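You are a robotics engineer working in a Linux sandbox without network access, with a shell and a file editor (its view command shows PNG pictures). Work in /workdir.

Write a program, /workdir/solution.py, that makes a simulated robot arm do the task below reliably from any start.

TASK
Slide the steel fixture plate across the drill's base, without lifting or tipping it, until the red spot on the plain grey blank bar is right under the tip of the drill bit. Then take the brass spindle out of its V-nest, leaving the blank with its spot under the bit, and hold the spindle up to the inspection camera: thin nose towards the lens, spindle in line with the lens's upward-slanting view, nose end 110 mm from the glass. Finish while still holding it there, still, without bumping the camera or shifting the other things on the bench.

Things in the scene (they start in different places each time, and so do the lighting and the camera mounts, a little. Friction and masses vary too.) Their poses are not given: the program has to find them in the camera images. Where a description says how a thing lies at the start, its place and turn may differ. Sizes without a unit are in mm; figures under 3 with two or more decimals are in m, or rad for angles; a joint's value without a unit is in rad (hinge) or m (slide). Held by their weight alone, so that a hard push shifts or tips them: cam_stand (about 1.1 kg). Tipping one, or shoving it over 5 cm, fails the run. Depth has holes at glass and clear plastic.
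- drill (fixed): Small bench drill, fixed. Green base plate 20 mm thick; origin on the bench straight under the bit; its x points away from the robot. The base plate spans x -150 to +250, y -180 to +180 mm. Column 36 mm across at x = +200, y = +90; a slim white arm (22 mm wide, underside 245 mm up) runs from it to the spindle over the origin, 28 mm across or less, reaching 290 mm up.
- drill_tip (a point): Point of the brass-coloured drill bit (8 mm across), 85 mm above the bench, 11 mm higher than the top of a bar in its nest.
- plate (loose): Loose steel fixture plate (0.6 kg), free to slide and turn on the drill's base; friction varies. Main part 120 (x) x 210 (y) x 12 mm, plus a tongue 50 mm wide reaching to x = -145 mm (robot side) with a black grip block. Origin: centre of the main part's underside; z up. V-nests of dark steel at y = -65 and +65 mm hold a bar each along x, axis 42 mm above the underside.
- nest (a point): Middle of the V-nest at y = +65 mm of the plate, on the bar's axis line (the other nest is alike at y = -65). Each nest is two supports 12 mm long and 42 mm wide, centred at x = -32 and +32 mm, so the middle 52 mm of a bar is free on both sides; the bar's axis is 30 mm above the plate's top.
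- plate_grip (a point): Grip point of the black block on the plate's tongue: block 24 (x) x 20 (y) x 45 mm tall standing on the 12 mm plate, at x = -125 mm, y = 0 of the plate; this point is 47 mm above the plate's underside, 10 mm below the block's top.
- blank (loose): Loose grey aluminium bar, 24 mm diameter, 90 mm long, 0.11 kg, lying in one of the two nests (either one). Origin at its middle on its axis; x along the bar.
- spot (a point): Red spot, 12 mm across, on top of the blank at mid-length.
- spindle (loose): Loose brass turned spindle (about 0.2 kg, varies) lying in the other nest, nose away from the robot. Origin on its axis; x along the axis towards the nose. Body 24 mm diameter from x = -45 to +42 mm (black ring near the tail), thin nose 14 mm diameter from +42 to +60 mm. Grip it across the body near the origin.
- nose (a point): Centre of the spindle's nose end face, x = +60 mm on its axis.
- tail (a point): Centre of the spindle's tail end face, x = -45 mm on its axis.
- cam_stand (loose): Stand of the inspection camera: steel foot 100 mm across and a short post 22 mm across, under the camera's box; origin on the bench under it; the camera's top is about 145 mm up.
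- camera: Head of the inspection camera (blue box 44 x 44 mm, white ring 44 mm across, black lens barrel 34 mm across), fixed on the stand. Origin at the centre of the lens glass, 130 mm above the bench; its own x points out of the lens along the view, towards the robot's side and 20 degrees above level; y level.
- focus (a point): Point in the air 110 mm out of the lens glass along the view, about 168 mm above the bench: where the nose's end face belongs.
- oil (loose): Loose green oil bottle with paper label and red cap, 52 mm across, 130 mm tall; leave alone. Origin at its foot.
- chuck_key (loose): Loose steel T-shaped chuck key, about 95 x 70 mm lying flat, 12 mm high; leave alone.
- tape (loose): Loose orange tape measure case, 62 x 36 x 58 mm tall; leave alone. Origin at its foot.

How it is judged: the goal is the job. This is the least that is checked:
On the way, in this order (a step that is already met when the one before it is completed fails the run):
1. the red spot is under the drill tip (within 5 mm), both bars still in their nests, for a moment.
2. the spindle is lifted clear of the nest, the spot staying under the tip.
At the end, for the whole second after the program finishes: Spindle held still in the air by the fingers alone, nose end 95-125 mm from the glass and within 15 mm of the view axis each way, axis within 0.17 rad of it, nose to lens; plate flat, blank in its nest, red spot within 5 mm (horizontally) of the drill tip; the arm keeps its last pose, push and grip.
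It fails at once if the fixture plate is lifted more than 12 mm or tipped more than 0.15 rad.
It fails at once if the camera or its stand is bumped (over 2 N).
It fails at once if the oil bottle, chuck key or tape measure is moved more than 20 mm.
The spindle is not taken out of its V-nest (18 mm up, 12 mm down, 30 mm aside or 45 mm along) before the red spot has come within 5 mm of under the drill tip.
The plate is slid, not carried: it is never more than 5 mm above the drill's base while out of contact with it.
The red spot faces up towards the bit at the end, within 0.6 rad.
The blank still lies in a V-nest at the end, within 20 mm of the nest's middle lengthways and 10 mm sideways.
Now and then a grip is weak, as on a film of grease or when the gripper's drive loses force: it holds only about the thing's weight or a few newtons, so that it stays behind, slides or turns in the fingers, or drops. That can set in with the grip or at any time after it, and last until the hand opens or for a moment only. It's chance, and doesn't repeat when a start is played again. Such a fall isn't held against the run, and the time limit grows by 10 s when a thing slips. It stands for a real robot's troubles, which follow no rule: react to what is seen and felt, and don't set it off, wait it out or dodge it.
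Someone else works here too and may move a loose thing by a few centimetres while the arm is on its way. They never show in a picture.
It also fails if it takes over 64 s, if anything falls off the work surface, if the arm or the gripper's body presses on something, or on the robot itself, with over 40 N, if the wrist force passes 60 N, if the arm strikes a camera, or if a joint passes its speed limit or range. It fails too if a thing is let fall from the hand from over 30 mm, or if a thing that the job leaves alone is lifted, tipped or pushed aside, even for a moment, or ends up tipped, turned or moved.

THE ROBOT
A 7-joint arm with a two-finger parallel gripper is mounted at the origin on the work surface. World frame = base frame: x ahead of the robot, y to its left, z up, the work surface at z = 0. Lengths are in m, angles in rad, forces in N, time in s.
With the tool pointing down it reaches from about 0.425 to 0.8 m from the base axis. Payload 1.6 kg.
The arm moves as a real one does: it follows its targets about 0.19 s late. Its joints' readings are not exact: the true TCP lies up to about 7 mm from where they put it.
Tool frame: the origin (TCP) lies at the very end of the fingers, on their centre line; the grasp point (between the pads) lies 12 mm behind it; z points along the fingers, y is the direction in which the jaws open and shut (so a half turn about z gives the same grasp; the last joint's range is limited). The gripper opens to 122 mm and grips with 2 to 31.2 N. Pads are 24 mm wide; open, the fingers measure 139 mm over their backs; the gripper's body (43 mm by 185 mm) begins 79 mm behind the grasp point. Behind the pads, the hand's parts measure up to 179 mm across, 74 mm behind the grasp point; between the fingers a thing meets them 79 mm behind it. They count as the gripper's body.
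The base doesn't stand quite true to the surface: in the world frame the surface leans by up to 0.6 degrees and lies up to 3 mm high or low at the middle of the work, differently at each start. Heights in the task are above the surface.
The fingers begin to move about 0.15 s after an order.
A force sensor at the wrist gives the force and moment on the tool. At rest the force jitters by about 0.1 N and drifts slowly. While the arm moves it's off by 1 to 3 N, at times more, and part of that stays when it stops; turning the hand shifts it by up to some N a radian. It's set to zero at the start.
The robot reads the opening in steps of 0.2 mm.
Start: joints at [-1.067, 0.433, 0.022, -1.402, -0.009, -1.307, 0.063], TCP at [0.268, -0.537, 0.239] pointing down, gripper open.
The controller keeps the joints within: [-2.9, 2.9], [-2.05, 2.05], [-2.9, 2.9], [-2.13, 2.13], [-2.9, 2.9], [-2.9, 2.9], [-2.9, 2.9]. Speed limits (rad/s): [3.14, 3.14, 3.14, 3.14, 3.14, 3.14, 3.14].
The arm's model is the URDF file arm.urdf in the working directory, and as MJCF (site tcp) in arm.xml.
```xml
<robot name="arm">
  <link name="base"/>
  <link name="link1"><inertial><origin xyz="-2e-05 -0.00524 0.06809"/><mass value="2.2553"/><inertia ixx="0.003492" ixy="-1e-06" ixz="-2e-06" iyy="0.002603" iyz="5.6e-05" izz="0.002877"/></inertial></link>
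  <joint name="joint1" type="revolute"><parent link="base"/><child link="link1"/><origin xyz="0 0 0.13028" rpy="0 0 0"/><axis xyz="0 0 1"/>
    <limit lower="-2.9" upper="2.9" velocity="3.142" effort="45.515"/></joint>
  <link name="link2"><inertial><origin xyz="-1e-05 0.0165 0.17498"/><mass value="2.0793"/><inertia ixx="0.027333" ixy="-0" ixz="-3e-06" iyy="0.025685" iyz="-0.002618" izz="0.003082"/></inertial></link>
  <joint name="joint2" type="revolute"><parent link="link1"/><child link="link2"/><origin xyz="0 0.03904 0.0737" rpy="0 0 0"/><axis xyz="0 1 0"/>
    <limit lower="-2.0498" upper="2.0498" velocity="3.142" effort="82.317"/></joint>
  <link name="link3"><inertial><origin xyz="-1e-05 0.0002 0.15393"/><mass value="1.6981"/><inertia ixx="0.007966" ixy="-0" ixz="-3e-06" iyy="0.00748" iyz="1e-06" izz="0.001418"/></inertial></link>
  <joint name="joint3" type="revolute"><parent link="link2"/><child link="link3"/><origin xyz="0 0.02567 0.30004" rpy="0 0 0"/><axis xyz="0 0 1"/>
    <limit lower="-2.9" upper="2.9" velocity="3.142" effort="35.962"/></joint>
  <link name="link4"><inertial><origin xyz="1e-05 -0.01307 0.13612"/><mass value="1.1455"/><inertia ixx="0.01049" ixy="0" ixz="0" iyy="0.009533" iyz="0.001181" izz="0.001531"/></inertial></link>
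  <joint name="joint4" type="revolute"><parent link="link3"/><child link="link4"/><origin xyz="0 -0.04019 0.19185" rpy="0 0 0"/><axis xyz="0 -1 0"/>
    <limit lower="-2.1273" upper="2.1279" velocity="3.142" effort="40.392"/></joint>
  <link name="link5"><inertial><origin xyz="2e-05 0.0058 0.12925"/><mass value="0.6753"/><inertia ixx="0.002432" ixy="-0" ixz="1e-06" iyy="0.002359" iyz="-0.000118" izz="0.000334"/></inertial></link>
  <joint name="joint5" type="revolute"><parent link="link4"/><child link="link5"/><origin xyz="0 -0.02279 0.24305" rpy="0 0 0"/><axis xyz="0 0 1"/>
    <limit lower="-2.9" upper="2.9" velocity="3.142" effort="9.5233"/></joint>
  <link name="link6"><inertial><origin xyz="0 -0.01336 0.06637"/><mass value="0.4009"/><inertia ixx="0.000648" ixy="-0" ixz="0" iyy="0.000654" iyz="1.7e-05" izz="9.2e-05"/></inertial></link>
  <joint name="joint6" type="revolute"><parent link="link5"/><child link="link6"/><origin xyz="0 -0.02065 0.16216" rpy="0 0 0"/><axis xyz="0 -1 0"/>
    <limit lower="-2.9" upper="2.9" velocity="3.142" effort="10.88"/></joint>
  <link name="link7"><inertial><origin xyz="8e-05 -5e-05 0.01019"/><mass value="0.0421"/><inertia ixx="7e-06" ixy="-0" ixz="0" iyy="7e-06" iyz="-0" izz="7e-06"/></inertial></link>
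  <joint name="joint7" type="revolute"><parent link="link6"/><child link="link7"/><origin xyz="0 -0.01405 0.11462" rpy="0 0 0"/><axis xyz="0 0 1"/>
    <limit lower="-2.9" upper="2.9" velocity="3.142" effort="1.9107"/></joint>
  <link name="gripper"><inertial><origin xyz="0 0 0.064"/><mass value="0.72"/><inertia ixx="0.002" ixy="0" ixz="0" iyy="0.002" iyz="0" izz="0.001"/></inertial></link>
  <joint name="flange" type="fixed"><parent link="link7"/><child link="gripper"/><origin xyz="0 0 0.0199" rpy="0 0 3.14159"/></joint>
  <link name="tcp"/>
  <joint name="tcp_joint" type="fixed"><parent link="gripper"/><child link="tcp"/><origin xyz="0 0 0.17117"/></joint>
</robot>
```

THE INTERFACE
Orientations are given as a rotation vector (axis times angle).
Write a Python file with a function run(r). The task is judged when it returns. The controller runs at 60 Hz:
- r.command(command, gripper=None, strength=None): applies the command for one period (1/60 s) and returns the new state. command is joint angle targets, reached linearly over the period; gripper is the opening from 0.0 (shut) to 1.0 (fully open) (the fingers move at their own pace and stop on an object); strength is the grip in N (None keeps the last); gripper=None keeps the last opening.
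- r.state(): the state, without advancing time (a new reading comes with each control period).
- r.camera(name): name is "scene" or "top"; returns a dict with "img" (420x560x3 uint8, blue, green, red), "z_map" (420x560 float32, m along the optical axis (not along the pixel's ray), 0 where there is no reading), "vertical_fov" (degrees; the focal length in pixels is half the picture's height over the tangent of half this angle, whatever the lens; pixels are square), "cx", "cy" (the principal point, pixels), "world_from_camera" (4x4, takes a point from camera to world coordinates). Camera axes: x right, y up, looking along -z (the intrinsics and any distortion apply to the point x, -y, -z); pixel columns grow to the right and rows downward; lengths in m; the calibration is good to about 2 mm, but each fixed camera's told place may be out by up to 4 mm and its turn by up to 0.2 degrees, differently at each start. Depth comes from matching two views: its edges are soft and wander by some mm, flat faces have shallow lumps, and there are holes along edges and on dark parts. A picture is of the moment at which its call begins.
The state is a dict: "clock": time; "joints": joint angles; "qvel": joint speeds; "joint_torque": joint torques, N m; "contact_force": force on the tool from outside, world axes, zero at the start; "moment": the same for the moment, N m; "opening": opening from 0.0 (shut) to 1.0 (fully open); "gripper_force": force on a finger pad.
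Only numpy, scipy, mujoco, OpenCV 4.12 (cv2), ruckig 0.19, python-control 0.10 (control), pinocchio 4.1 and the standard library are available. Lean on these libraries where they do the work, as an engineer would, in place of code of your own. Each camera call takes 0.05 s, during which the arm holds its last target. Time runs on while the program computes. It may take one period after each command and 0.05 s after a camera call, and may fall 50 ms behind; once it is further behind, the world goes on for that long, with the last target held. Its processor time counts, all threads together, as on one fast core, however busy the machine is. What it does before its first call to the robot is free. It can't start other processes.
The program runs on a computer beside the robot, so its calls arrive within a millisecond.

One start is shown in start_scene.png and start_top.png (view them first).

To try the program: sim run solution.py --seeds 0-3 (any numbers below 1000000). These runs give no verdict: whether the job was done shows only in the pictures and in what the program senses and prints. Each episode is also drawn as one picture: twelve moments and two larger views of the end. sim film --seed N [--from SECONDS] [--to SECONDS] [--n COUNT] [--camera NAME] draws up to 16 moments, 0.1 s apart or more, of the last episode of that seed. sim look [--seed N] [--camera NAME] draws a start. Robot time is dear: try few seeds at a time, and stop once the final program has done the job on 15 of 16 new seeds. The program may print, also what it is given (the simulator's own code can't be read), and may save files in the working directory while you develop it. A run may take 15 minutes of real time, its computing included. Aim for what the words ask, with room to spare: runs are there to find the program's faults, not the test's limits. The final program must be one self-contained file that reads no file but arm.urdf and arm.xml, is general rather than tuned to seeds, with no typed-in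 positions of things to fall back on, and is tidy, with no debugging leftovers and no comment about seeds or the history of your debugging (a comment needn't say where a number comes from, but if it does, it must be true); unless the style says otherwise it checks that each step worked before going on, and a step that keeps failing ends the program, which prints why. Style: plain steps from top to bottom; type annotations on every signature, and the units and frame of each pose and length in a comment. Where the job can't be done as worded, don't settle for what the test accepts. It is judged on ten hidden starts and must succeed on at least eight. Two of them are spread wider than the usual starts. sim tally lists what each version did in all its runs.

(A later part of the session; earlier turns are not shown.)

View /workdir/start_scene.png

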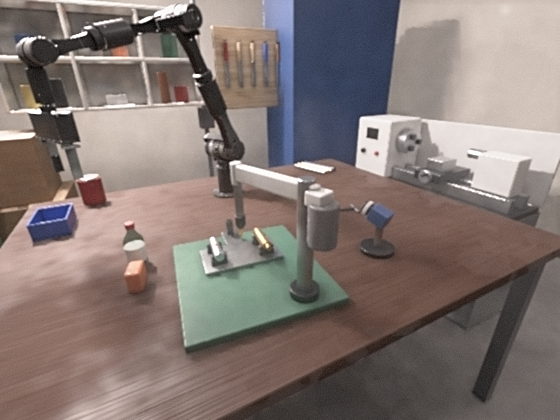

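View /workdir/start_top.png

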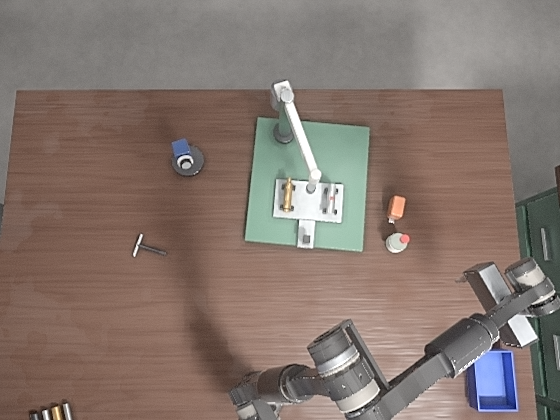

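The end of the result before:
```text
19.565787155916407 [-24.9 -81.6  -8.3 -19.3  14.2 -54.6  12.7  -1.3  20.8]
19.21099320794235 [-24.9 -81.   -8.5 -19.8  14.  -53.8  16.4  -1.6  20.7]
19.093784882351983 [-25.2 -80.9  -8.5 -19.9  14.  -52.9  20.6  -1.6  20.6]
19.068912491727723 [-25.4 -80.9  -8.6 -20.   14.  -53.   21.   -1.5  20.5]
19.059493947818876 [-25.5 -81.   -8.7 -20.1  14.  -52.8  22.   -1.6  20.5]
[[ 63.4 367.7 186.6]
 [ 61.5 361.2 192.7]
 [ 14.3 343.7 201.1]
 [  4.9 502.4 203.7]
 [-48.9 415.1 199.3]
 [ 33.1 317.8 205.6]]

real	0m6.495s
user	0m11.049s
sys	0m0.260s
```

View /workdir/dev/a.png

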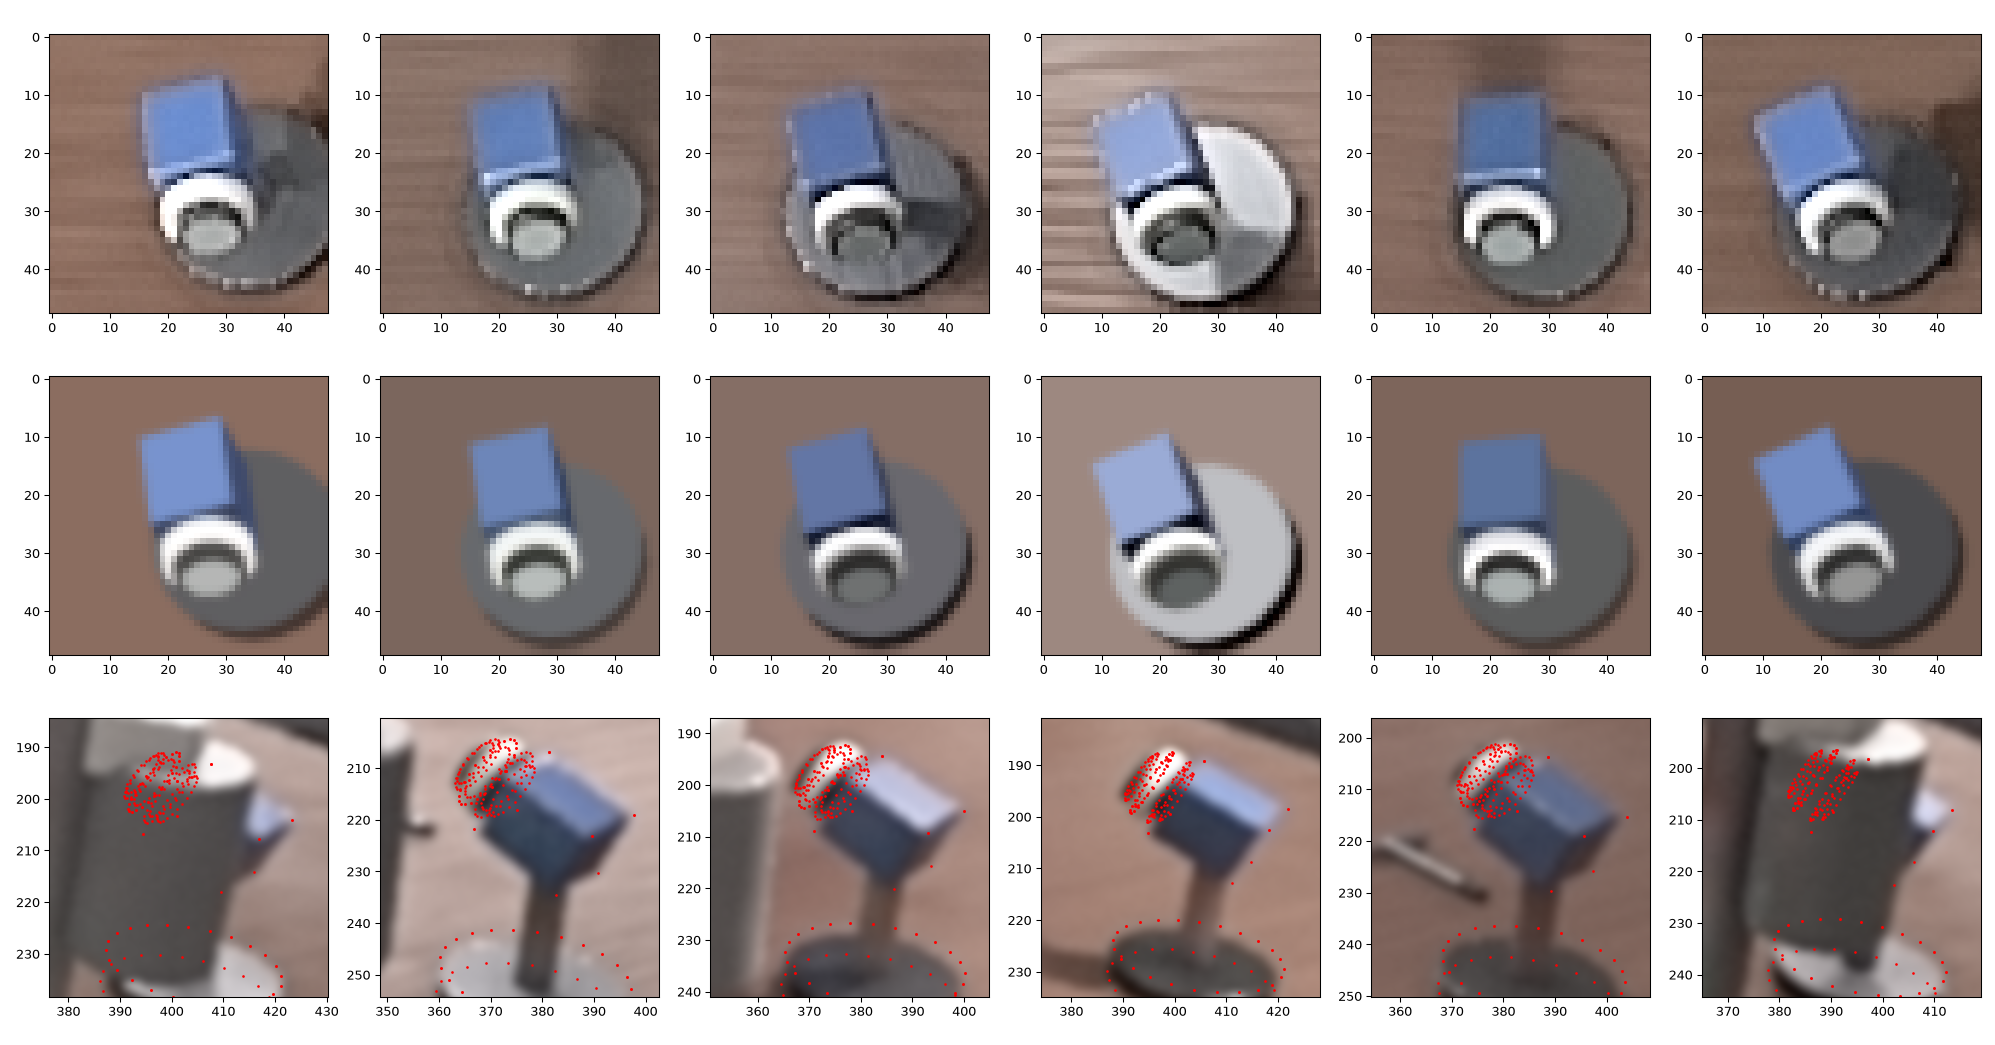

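```bash
cd /workdir/dev; sed '/^if __name__/,$d' p0.py > ex1.py; cat >> ex1.py <<'E'
import mujoco
M=mujoco.MjModel.from_xml_path('arm.xml');Dt=mujoco.MjData(M)
def fk(q):
    Dt.qpos[:]=q;mujoco.mj_kinematics(M,Dt);T=np.eye(4);T[:3,:3]=Dt.site_xmat[0].reshape(3,3);T[:3,3]=Dt.site_xpos[0];return T
def ik(T,q):
    q=q.copy();J=np.zeros((6,7));k=[0,1,3,4,5,6]
    for _ in range(4):
        C=fk(q);mujoco.mj_comPos(M,Dt);mujoco.mj_jacSite(M,Dt,J[:3],J[3:],0)
        e=np.r_[T[:3,3]-C[:3,3],Rotation.from_matrix(T[:3,:3]@C[:3,:3].T).as_rotvec()]
        q[k]+=np.linalg.solve(J[:,k],e)
    return q
def run(r):
    L=[];PIC={}
    q=r.state()['joints'].copy();print(fk(q).round(2))
    S=dict(q=q,g=1.,s=20.)
    def step():
        s=r.command(S['q'],S['g'],S['s']);L.append(dict(s,cmd=S['q'].copy(),g=S['g']));return s
    def wait(t):
        for _ in range(int(t*60)):s=step()
        return s
    def move(T,t):
        T=W@T@DOWN;A=fk(S['q']);w=Rotation.from_matrix(A[:3,:3].T@T[:3,:3]).as_rotvec();n=int(t*60)
        for i in range(1,n+1):
            u=i/n;u=u**3*(10-15*u+6*u*u);C=np.eye(4);C[:3,3]=A[:3,3]+u*(T[:3,3]-A[:3,3]);C[:3,:3]=A[:3,:3]@Rotation.from_rotvec(w*u).as_matrix()
            S['q']=ik(C,S['q']);step()
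        s=wait(.7);print(round(s['clock'],1),'err',((fk(s['joints'])-T)[:3,3]*1e3).round(1),s['contact_force'].round(1),s['joints'].round(2))
    def pic(n):
        PIC[n]={c:[r.camera(c) for _ in range(2)] for c in('top','scene')};PIC[n]['state']=r.state()
    pic('start');vs=[View(PIC['start'][c]) for c in('top','scene')];W=level(vs[0]);level(vs[1]);v=vs[0]
    x,_=fit(v,BASE,coarse_base(v));Dr=pose([x[0],x[1],0],x[2]);W=W@Dr;v.T=np.linalg.inv(Dr)@v.T
    x,_=fit(v,PL,coarse_plate([v],np.eye(4)),(3,2,2));Pl=pose([x[0],x[1],.02],x[2])
    ys=[v.lab[tuple(v.project(apply(Pl,np.array([0,y,.054])))[0].round().astype(int)[::-1])][2] for y in(-.065,.065)]
    sy=-.065 if ys[0]>ys[1] else .065
    P=v.cloud();m=(P[...,2]>.09)&(P[...,2]<.17)&(P[...,1]>.22)&(abs(P[...,0])<.3);b=P[m&(v.lab[...,2]<-15)].mean(0)
    Q=P[m][:,:2];e=np.linalg.eigh(np.cov(Q.T))[1][:,1];e*=np.sign(e[0]);H=pose([*(b[:2]-.055*e),.13],np.arctan2(e[1],e[0]),np.radians(20))
    DOWN=np.diag([1.,-1,-1,1]) if fk(q)[0,0]>0 else np.diag([-1.,1,-1,1])
    move(Pl@pose([-.125,0,.17]),2.5);S['g']=.5;pic('above')
    move(Pl@pose([-.125,0,.03]),1.3);pic('around')
    S['g']=0;S['s']=31.;wait(1.2);pic('grip')
    G=pose([0,sy,.02]);move(G@pose([-.125,0,.03]),2.5);pic('slid')
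    S['g']=.5;wait(.8);pic('open');move(G@pose([-.125,0,.13]),1.);pic('up')
    move(G@pose([0,sy,.11]),1.5);pic('overspindle')
    move(G@pose([0,sy,.03]),1.2);pic('atspindle');S['s']=3.
    for g in np.arange(.5,.15,-.015/.122/60): S['g']=g;step()
    S['g']=0;S['s']=31.;wait(.8);pic('gripspindle')
    move(G@pose([0,sy,.10]),1.2);pic('lifted')
    move(G@pose([-.14,sy,.13]),1.2);pic('back')
    move(H@pose([-.23,0,-.012]),2.5);pic('near')
    move(H@pose([-.17,0,-.012]),1.2);pic('final')
    pickle.dump(dict(L=L,PIC=PIC,W=W,H=H,G=G,sy=sy),open(f'dev/e_{int(W[0,3]*1e3)}.pkl','wb'))
E
cd ..; sim run dev/ex1.py --seeds 3; ls dev pics
```

```text
seed 3: stopped at 31.88 s: the program stopped with an error, or used up its computing time (31.88 s, 0.33 s of it while the program computed)
  peaks (forces smoothed over 0.04 s; joint_speed as a share of its limit): {'wrist_N': 8.96, 'joint_speed': 0.31}; upsets: ['cam_stand was moved 25 mm at 30.5 s']
  printed:
    Traceback (most recent call last):
      File "/workdir/dev/ex1.py", line 127, in run
        pickle.dump(dict(L=L,PIC=PIC,W=W,H=H,G=G,sy=sy),open(f'dev/e_{int(W[0,3]*1e3)}.pkl','wb'))
        ~~~~~~~~~~~^^^^^^^^^^^^^^^^^^^^^^^^^^^^^^^^^^^^^^^^^^^^^^^^^^^^^^^^^^^^^^^^^^^^^^^^^^^^^^^
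    OSError: [Errno 27] File too large
    [[ 0.45 -0.89 -0.    0.27]
     [-0.89 -0.45  0.02 -0.53]
     [-0.02 -0.01 -1.    0.23]
     [ 0.    0.    0.    1.  ]]
    3.7 err [-0.1 -0.  -0.1] [-0.3 -0.6  1.2] [-0.28  0.27  0.03 -1.76 -0.   -1.1  -0.18]
    5.9 err [0.1 0.1 0.1] [ 0.3 -0.2  1.3] [-0.28  0.45  0.03 -1.92 -0.01 -0.76 -0.18]
    10.7 err [-0.9  4.7 -0.3] [-1.2  2.6  7.2] [-0.39  0.52  0.03 -1.8  -0.01 -0.82 -0.41]
    13.6 err [-0.2 -0.2 -0.1] [-0.1 -0.   1. ] [-0.4   0.4   0.03 -1.69 -0.01 -1.04 -0.41]
    16.0 err [0.1 0.1 0. ] [-0.1 -0.6  1.1] [-0.41  0.68  0.03 -1.27 -0.01 -1.18 -0.42]
    18.1 err [0.1 0.1 0. ] [ 0.1 -0.5  1.3] [-0.41  0.75  0.03 -1.35 -0.02 -1.03 -0.42]
    24.1 err [-0.2 -0.2 -0. ] [ 0.1  0.1 -0.4] [-0.41  0.68  0.03 -1.29 -0.01 -1.16 -0.42]
    26.2 err [ 0.2  0.5 -0.1] [ 0.1 -0.1 -0.5] [-0.52  0.43  0.03 -1.63 -0.01 -1.06 -0.52]
    29.6 err [ 0.1 -0.1 -0.1] [ 0.1 -0.2 -0.3] [ 0.54  0.43  0.03 -1.56  0.01 -1.49  0.06]
    31.7 err [ 0.9 -1.8  0.1] [-0.1 -0.2 -0.4] [ 0.54  0.55  0.03 -1.42  0.   -1.51  0.06]
seed 3 drawn, picture: /workdir/pics/film_7_3.png
1 run
dev:
a.png
b.png
e_620.pkl
ex1.py
grab.py
o0.py
o1.py
o2.py
p0.py
s0.pkl
s1.pkl
s2.pkl
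s3.pkl
s4.pkl
s5.pkl
scene.png
top.png
v.py
v2.py
v3.py

pics:
film_7_3.png
```

View /workdir/pics/film_7_3.png

```bash
cd /workdir; ls -la dev/e_620.pkl; sim film --seed 3 --from 31 --n 1 --camera xx
```

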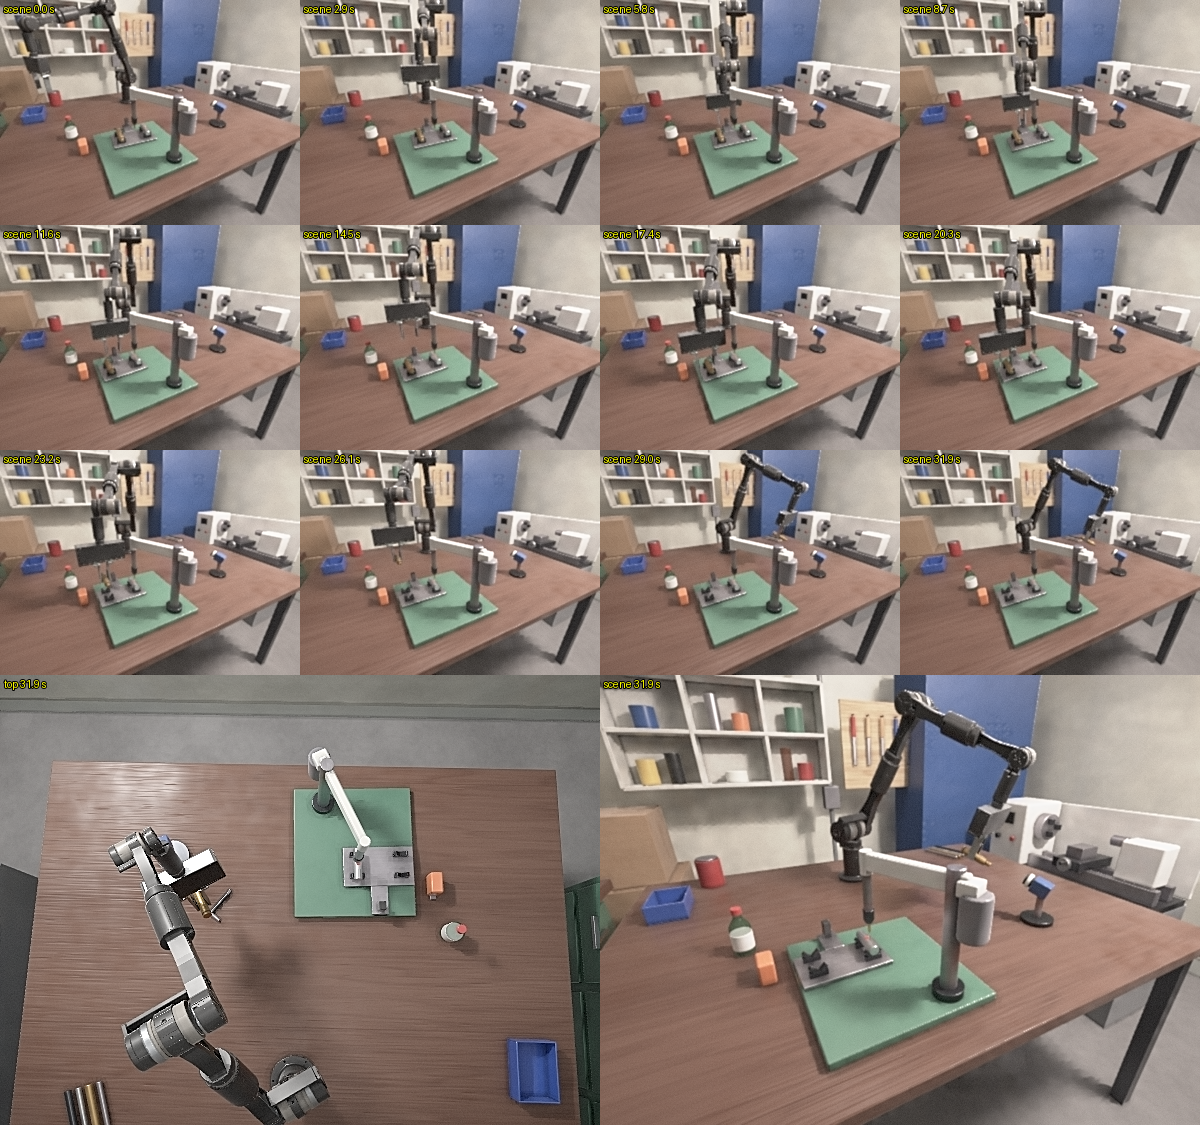

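```text
-rw-r--r-- 1 agent agent 67108864 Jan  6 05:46 dev/e_620.pkl
refused: cameras: scene, top
```

```bash
cd /workdir; rm dev/e_620.pkl; python - <<'E'
s=open('dev/ex1.py').read()
s=s.replace("PIC[n]['state']=r.state()","PIC[n]['state']=r.state();pickle.dump(PIC[n],open(f'dev/pic_{TAG}_{n}.pkl','wb'))")
s=s.replace("L=[];PIC={}","L=[];PIC={};TAG=int(r.camera('top')['world_from_camera'][0,3]*1e4)")
s=s.replace("L=L,PIC=PIC,","L=L,").replace("e_{int(W[0,3]*1e3)}","e_{TAG}")
s=s.replace("move(G@pose([0,sy,.11]),1.5)","TI=pose([0,0,0],0,-np.radians(27))@pose([0,0,-.012]);move(G@pose([0,sy,.11])@TI,1.5)")
s=s.replace("pose([0,sy,.03])","pose([0,sy,.042])@TI").replace("pose([0,sy,.10])","pose([0,sy,.11])@TI").replace("pose([-.14,sy,.13])","pose([-.12,sy,.17])@pose([0,0,0],0,.35)@TI")
s=s.replace("pose([-.23,0,-.012])","pose([-.21,0,0])@TI").replace("pose([-.17,0,-.012])","pose([-.17,0,0])@TI")
open('dev/ex1.py','w').write(s)
E
sim run dev/ex1.py --seeds 0; ls dev
```

```text
seed 0: ran (33.18 s, 0.28 s of it while the program computed)
  peaks (forces smoothed over 0.04 s; joint_speed as a share of its limit): {'wrist_N': 9.72, 'joint_speed': 0.3}
  printed:
    [[ 0.45 -0.89  0.    0.27]
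     [-0.89 -0.45  0.01 -0.53]
     [-0.01 -0.01 -1.    0.24]
     [ 0.    0.    0.    1.  ]]
    3.7 err [ 0.  -0.1 -0.1] [-0.9 -0.4 -0.2] [-0.03  0.27  0.03 -1.74 -0.   -1.13 -0.22]
    5.9 err [0.1 0.1 0.1] [-0.7 -0.1 -0.2] [-0.03  0.44  0.03 -1.91 -0.01 -0.79 -0.22]
    10.7 err [  4.5 -11.9  -0.3] [ 0.3 -3.2  8. ] [ 0.06  0.41  0.02 -1.96 -0.01 -0.76 -0.03]
    13.6 err [-0.1 -0.2 -0.1] [-1.1 -0.2 -0. ] [ 0.07  0.27  0.03 -1.85 -0.   -1.02 -0.05]
    16.0 err [-0.   0.5 -0. ] [-0.6 -0.1 -0.3] [ 0.21  0.33  0.03 -1.97 -0.11 -0.37  0.18]
    18.1 err [0.  0.1 0. ] [-1.  -0.3 -0.4] [ 0.21  0.44  0.03 -2.04 -0.22 -0.2   0.29]
    24.1 err [-0.1  0.2 -0.1] [-0.6 -0.3 -2.6] [ 0.21  0.33  0.03 -1.97 -0.11 -0.37  0.18]
    26.2 err [ 0.1 -0.6  0.2] [-0.8 -0.2 -1.9] [ 0.21  0.18  0.02 -1.9  -0.01 -0.94  0.09]
    29.6 err [-0.1  0.1 -0. ] [-1.  -0.4 -2.1] [ 0.6   0.22  0.03 -1.81 -0.04 -0.99  0.29]
    31.7 err [ 0.1 -0.2  0. ] [-0.9 -0.3 -2. ] [ 0.58  0.3   0.03 -1.74 -0.04 -0.98  0.28]
seed 0 drawn, picture: /workdir/pics/film_8_0.png
1 run
a.png
b.png
e_2714.pkl
ex1.py
grab.py
o0.py
o1.py
o2.py
p0.py
pic_2714_above.pkl
pic_2714_around.pkl
pic_2714_atspindle.pkl
pic_2714_back.pkl
pic_2714_final.pkl
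pic_2714_grip.pkl
pic_2714_gripspindle.pkl
pic_2714_lifted.pkl
pic_2714_near.pkl
pic_2714_open.pkl
pic_2714_overspindle.pkl
pic_2714_slid.pkl
pic_2714_start.pkl
pic_2714_up.pkl
s0.pkl
s1.pkl
s2.pkl
s3.pkl
s4.pkl
s5.pkl
scene.png
top.png
v.py
v2.py
v3.py
```

```bash
cd /workdir/dev; cat > o3.py <<'E'
import pickle,cv2,numpy as np
import matplotlib; matplotlib.use('Agg'); import matplotlib.pyplot as plt
import os;os.chdir('..');import sys;sys.path.insert(0,'dev');from ex1 import fk;os.chdir('dev')
N='above around grip slid open up overspindle atspindle lifted back near final'.split()
for c,box,fn in(('top',(100,330,110,300),'a'),('scene',(220,450,140,330),'b')):
    I=[]
    for n in N:
        im=pickle.load(open(f'pic_2714_{n}.pkl','rb'))[c][0]['img'][box[2]:box[3],box[0]:box[1]];im=cv2.resize(im,None,fx=2.2,fy=2.2,interpolation=cv2.INTER_CUBIC);cv2.putText(im,n,(5,20),0,.7,(0,255,255),2);I.append(im)
    cv2.imwrite(fn+'.png',np.vstack([np.hstack(I[i:i+4]) for i in(0,4,8)]))
L=pickle.load(open('e_2714.pkl','rb'))['L'];t=[s['clock'] for s in L]
fig,a=plt.subplots(5,1,figsize=(20,14),sharex=True)
a[0].plot(t,[(fk(s['joints'])-fk(s['cmd']))[:3,3]*1e3 for s in L]);a[0].set_ylim(-25,25)
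a[1].plot(t,[s['contact_force'] for s in L]);a[2].plot(t,[s['moment'] for s in L]);a[3].plot(t,[(s['opening']*122,s['g']*122,s['gripper_force']) for s in L]);a[3].set_ylim(0,70)
a[4].plot(t,[s['joints']-s['cmd'] for s in L]);a[4].set_ylim(-.04,.04)
for x in a:x.grid()
plt.tight_layout();plt.savefig('c.png')
E
python o3.py
```

View /workdir/dev/a.png

View /workdir/dev/b.png

View /workdir/dev/c.png

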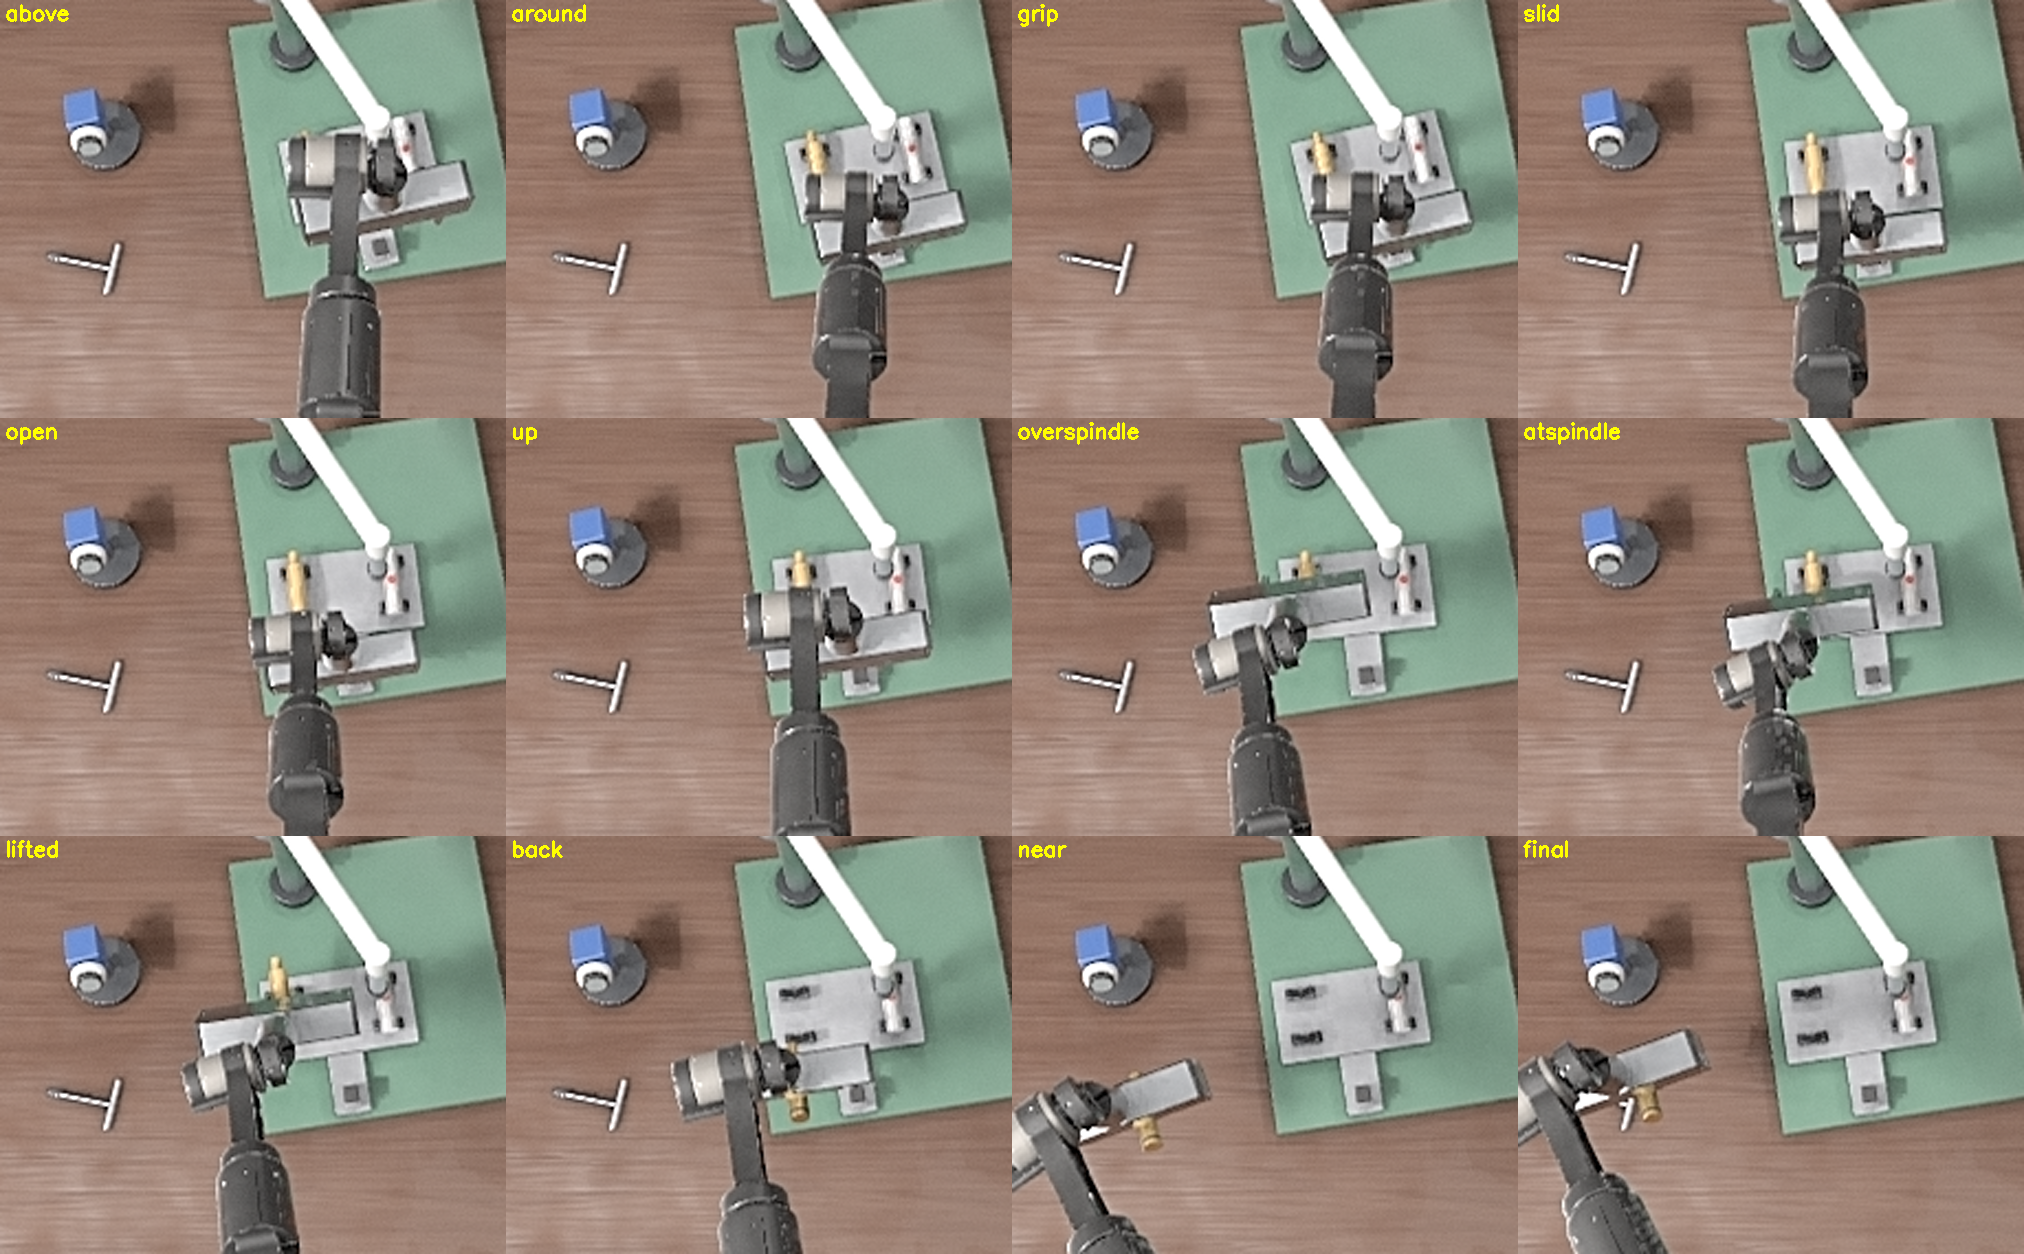

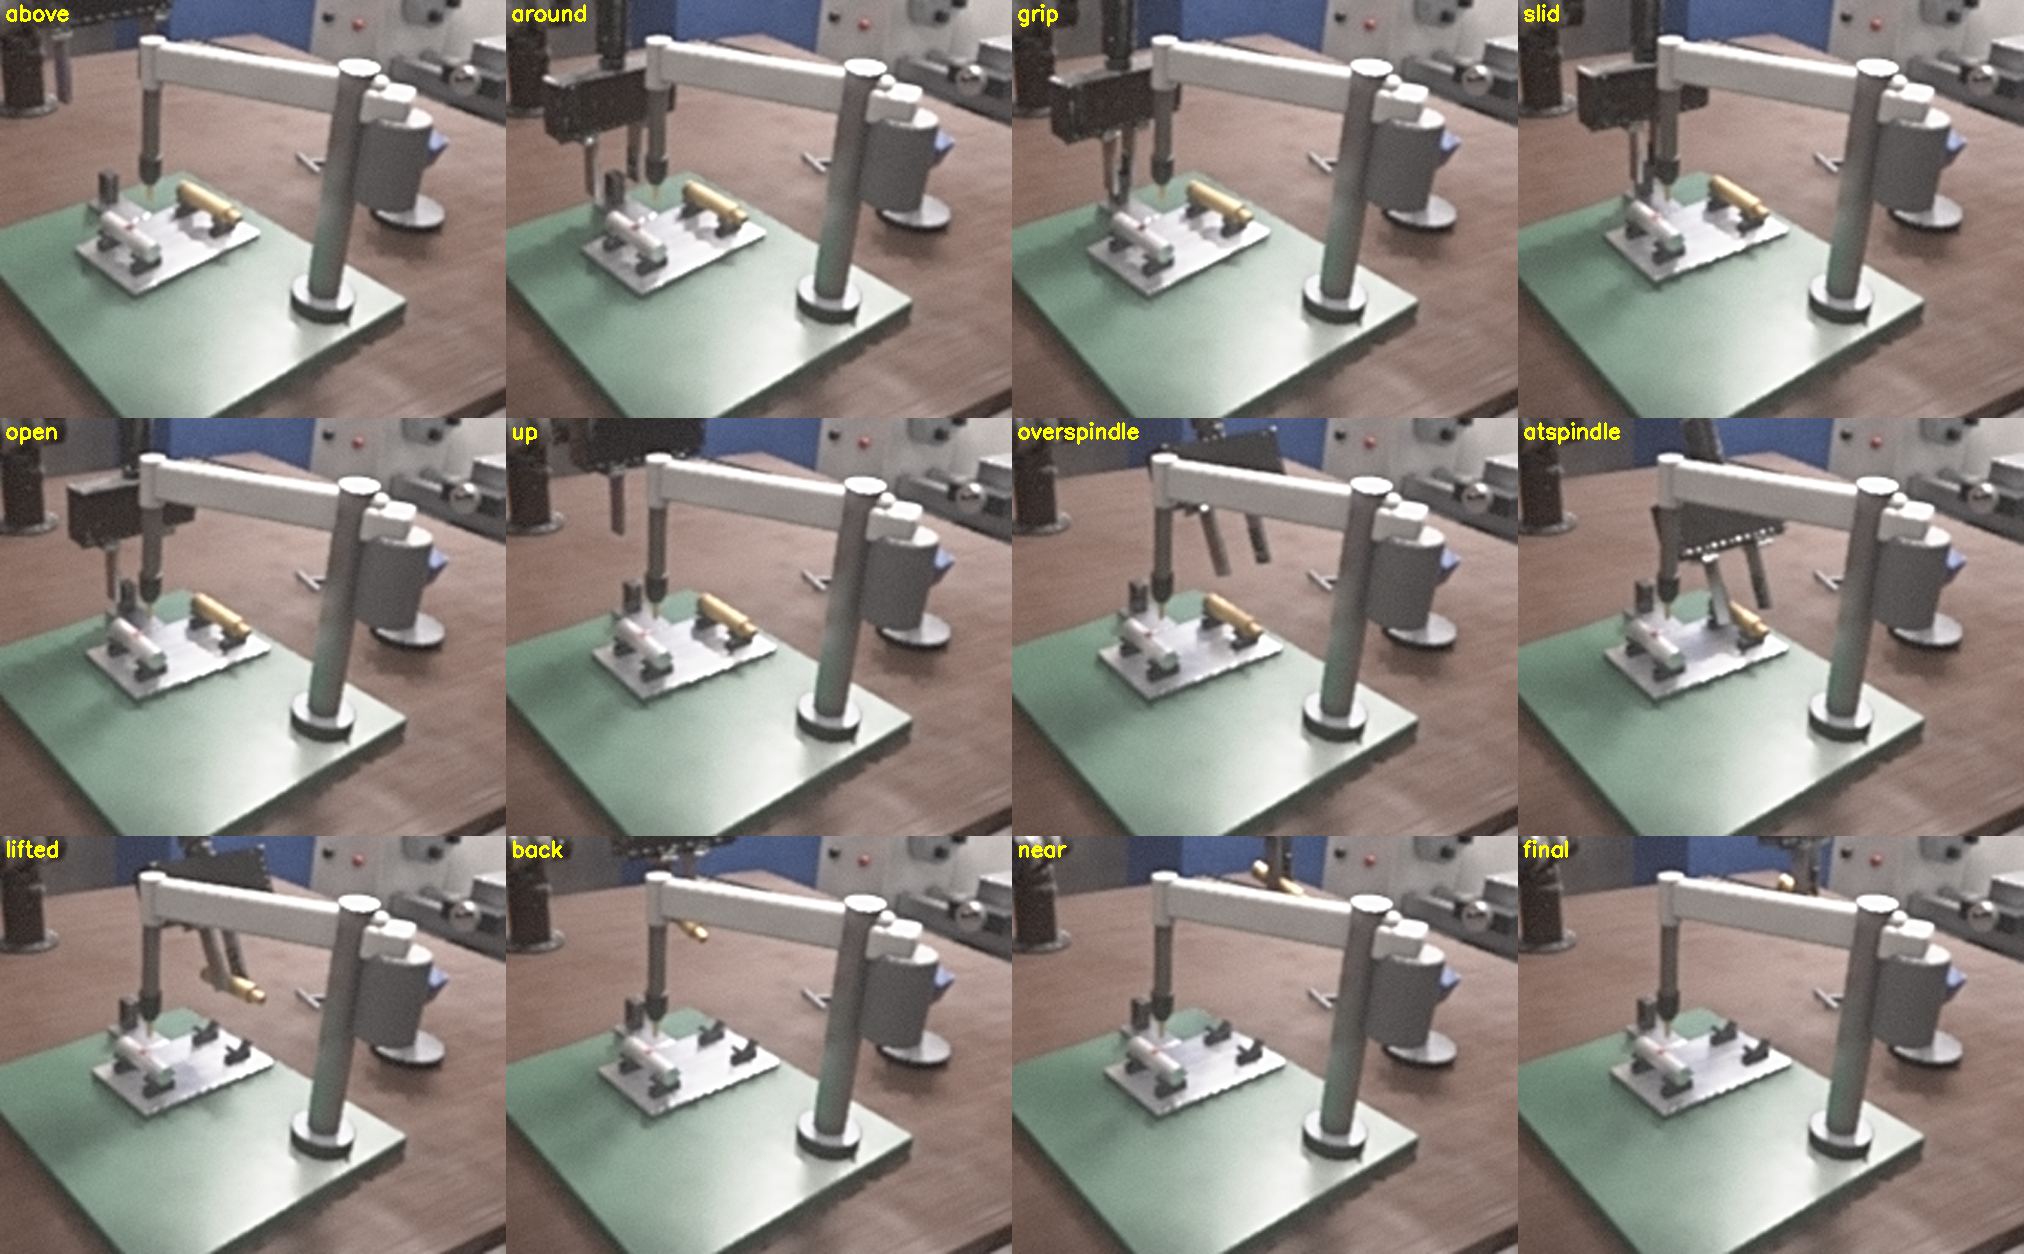

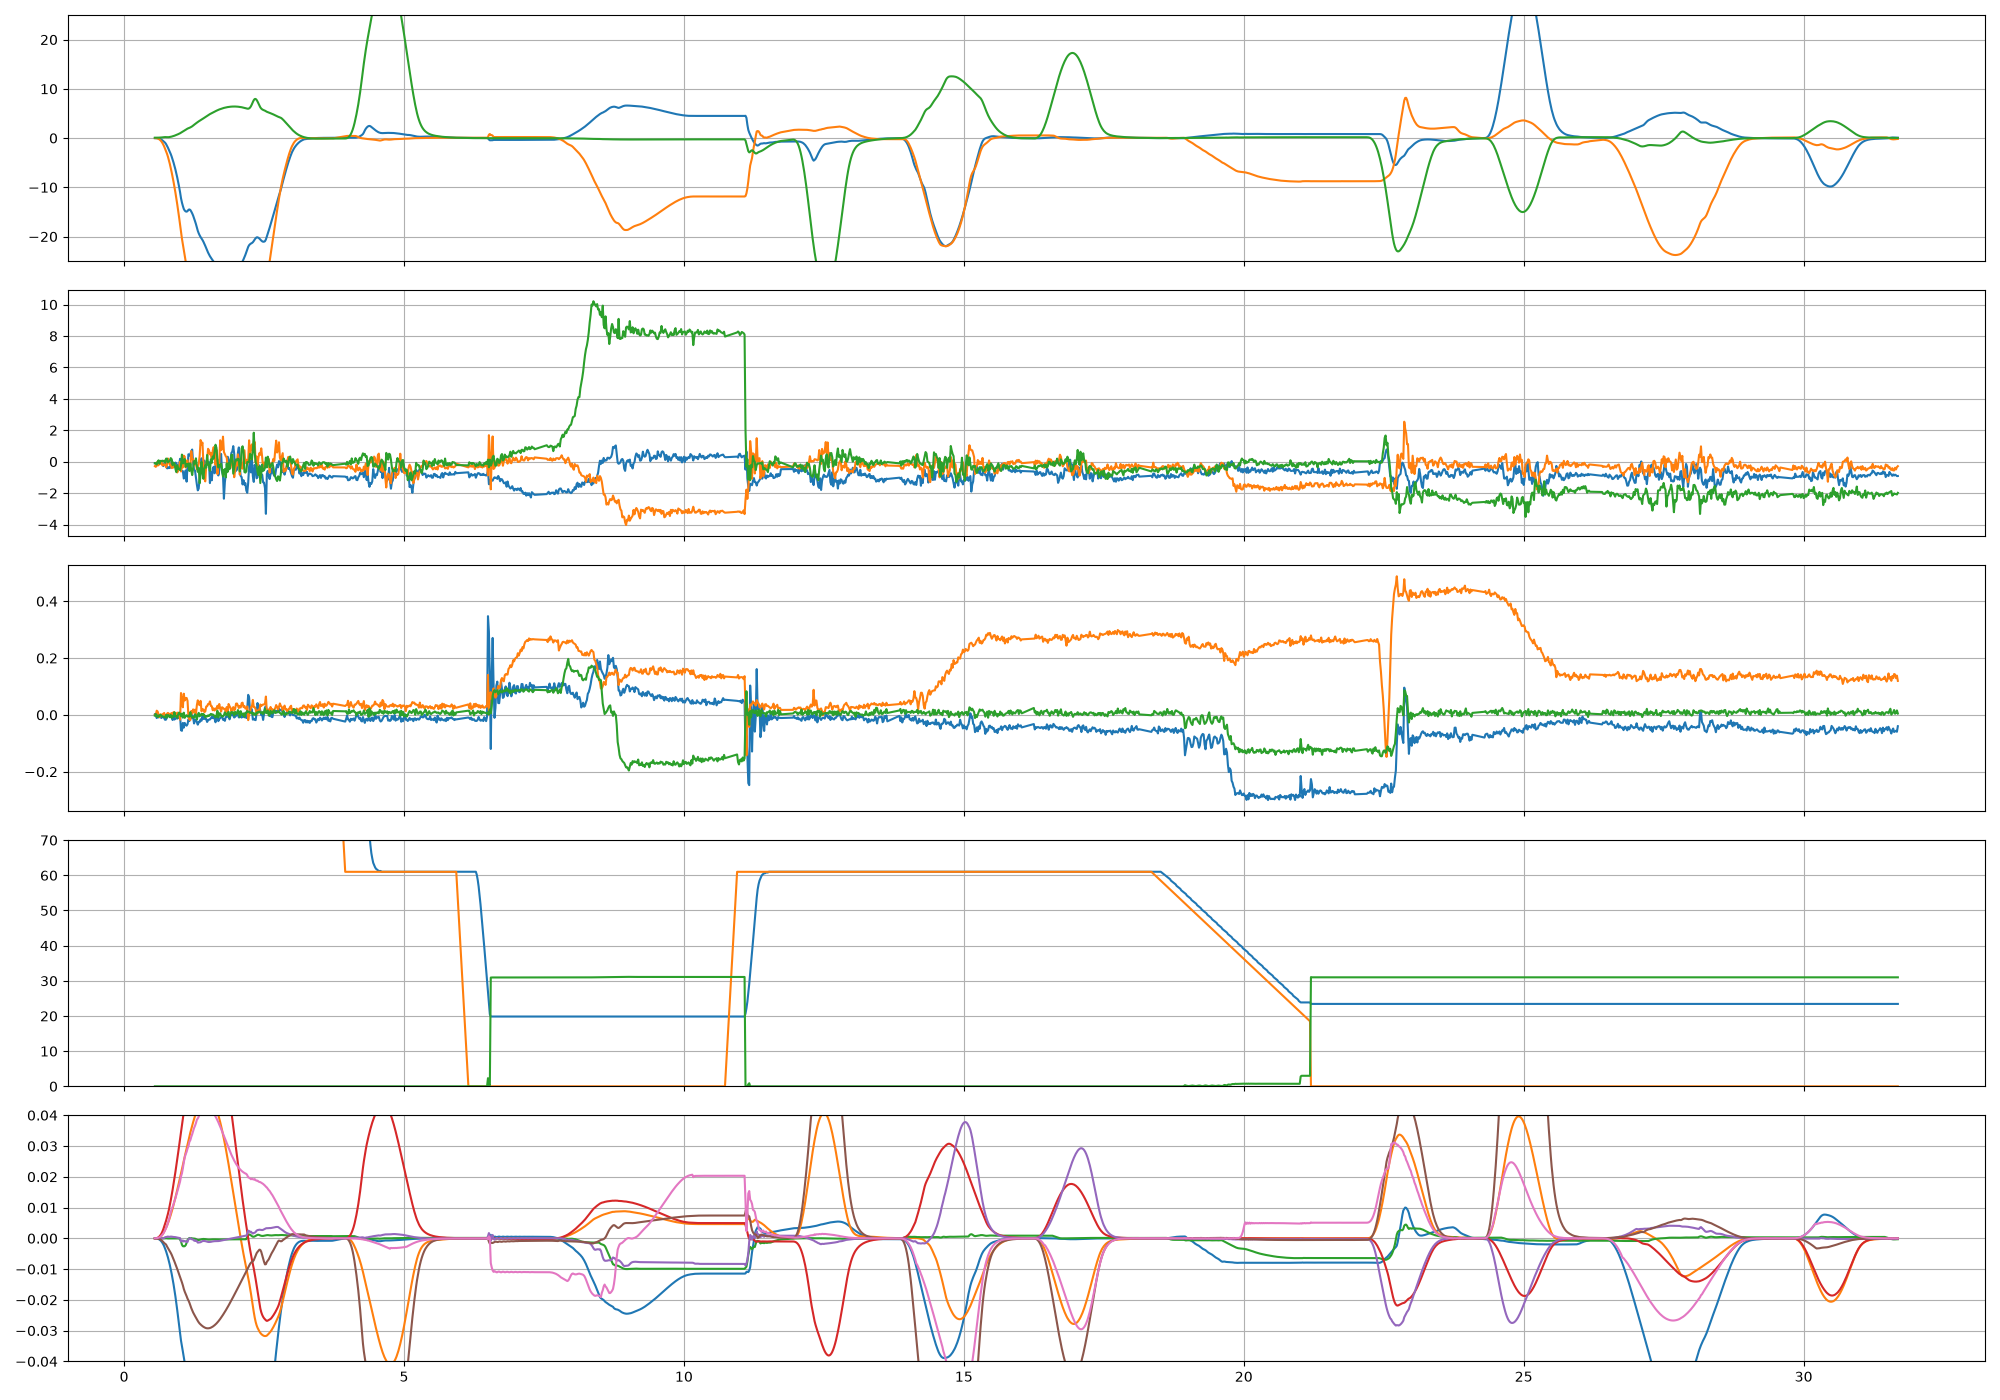

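```bash
cd /workdir; cat > dev/o4.py <<'E'
import sys;sys.path.insert(0,'dev');from ex1 import *
import matplotlib; matplotlib.use('Agg'); import matplotlib.pyplot as plt
d=pickle.load(open('dev/pic_2714_start.pkl','rb'));vs=[View(d[n]) for n in('top','scene')];W=level(vs[0]);level(vs[1])
x0=coarse_base(vs[0])
for v in vs:
    x,r=fit(v,BASE,x0);Dr=pose([x[0],x[1],0],x[2]);v.T=np.linalg.inv(Dr)@v.T
    if v is vs[0]:W=W@Dr
fig,A=plt.subplots(2,5,figsize=(22,12))
for k,n in enumerate(['above','around','open','overspindle','final']):
    d=pickle.load(open(f'dev/pic_2714_{n}.pkl','rb'));H=np.linalg.inv(W)@fk(d['state']['joints'])
    for v0,c,col in zip(vs,('top','scene'),'rb'):
        v=View(d[c]);v.T=v0.T;P=apply(np.linalg.inv(H),v.cloud().reshape(-1,3))*1e3
        P=P[(abs(P[:,0])<70)&(abs(P[:,1])<110)&(P[:,2]>-210)&(P[:,2]<20)]
        A[0,k].plot(P[:,0],-P[:,2],col+'.',ms=2);A[1,k].plot(P[:,1],-P[:,2],col+'.',ms=2)
    for a in A[:,k]:a.grid();a.set_title(n);a.set_aspect('equal')
plt.tight_layout();plt.savefig('dev/a.png',dpi=90)
E
python dev/o4.py
```

View /workdir/dev/a.png

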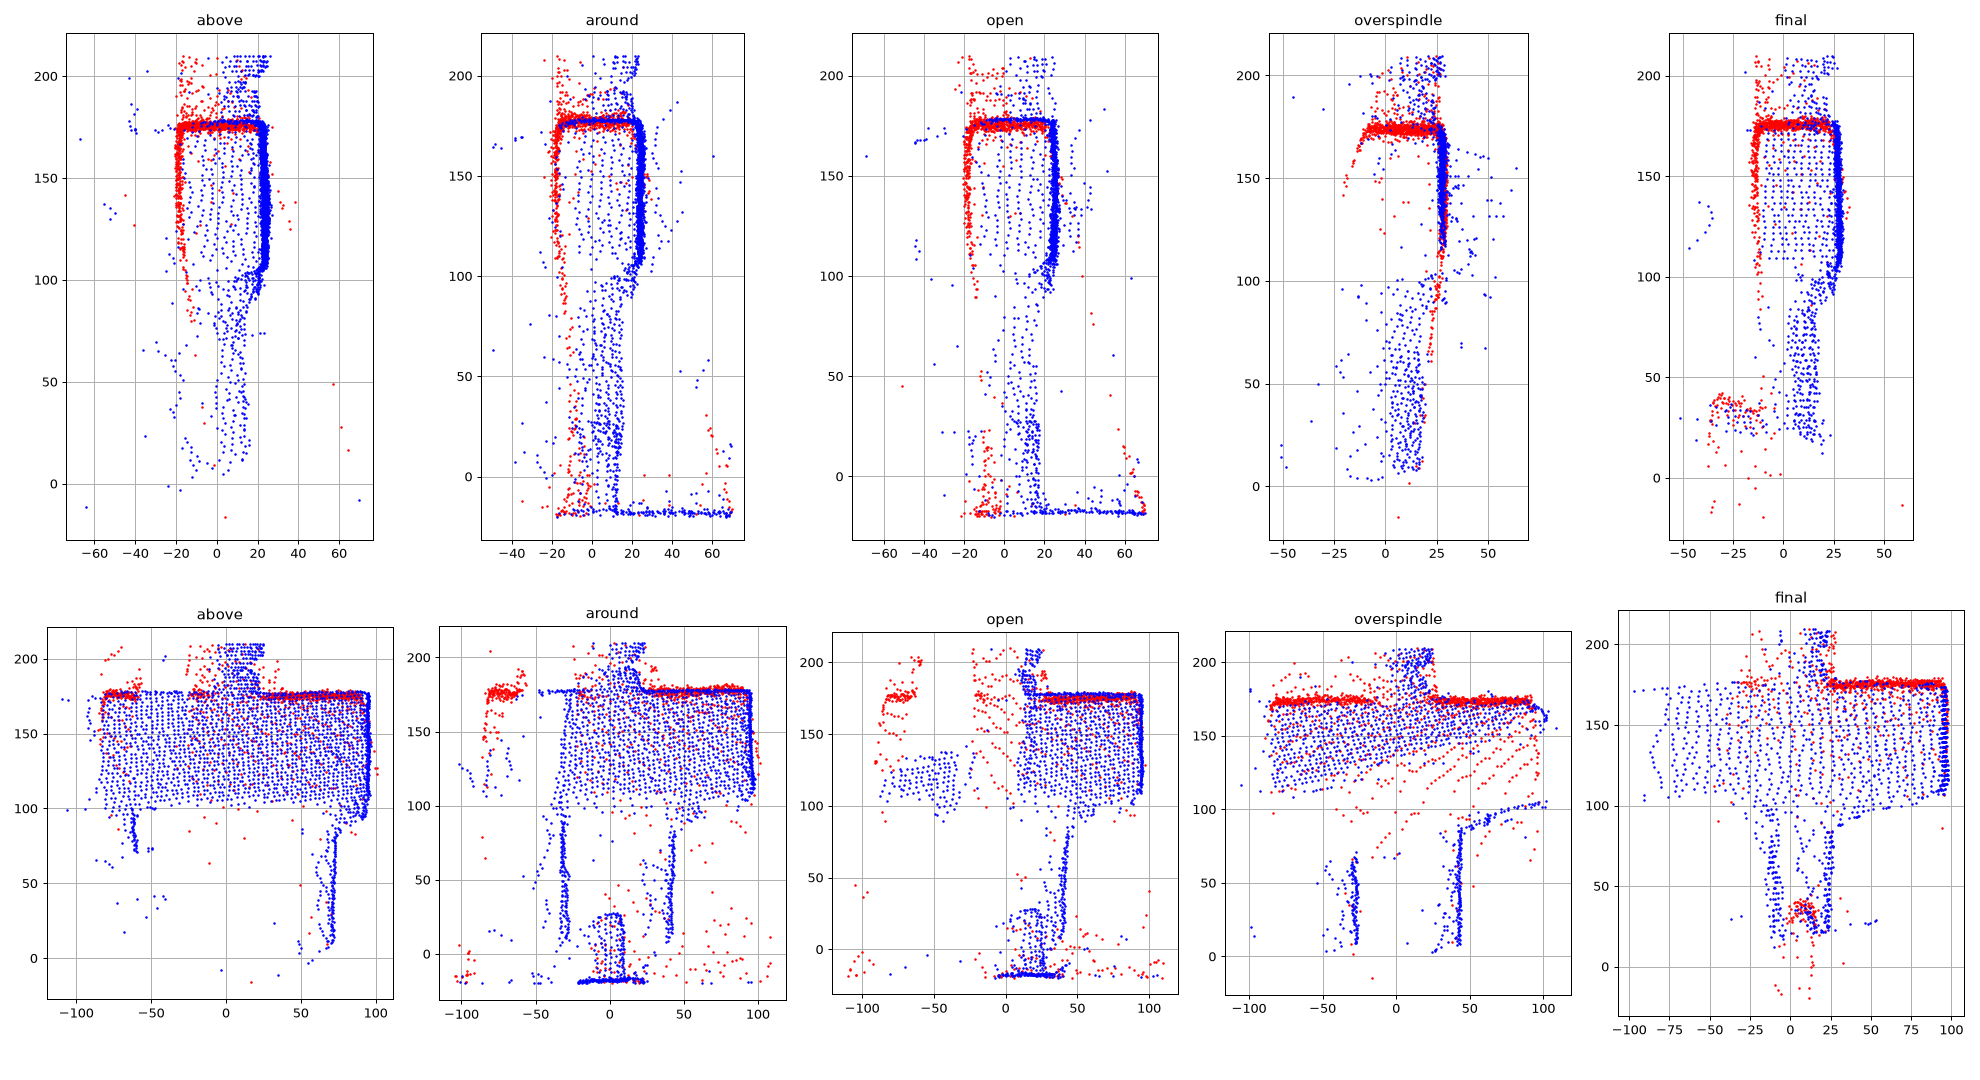

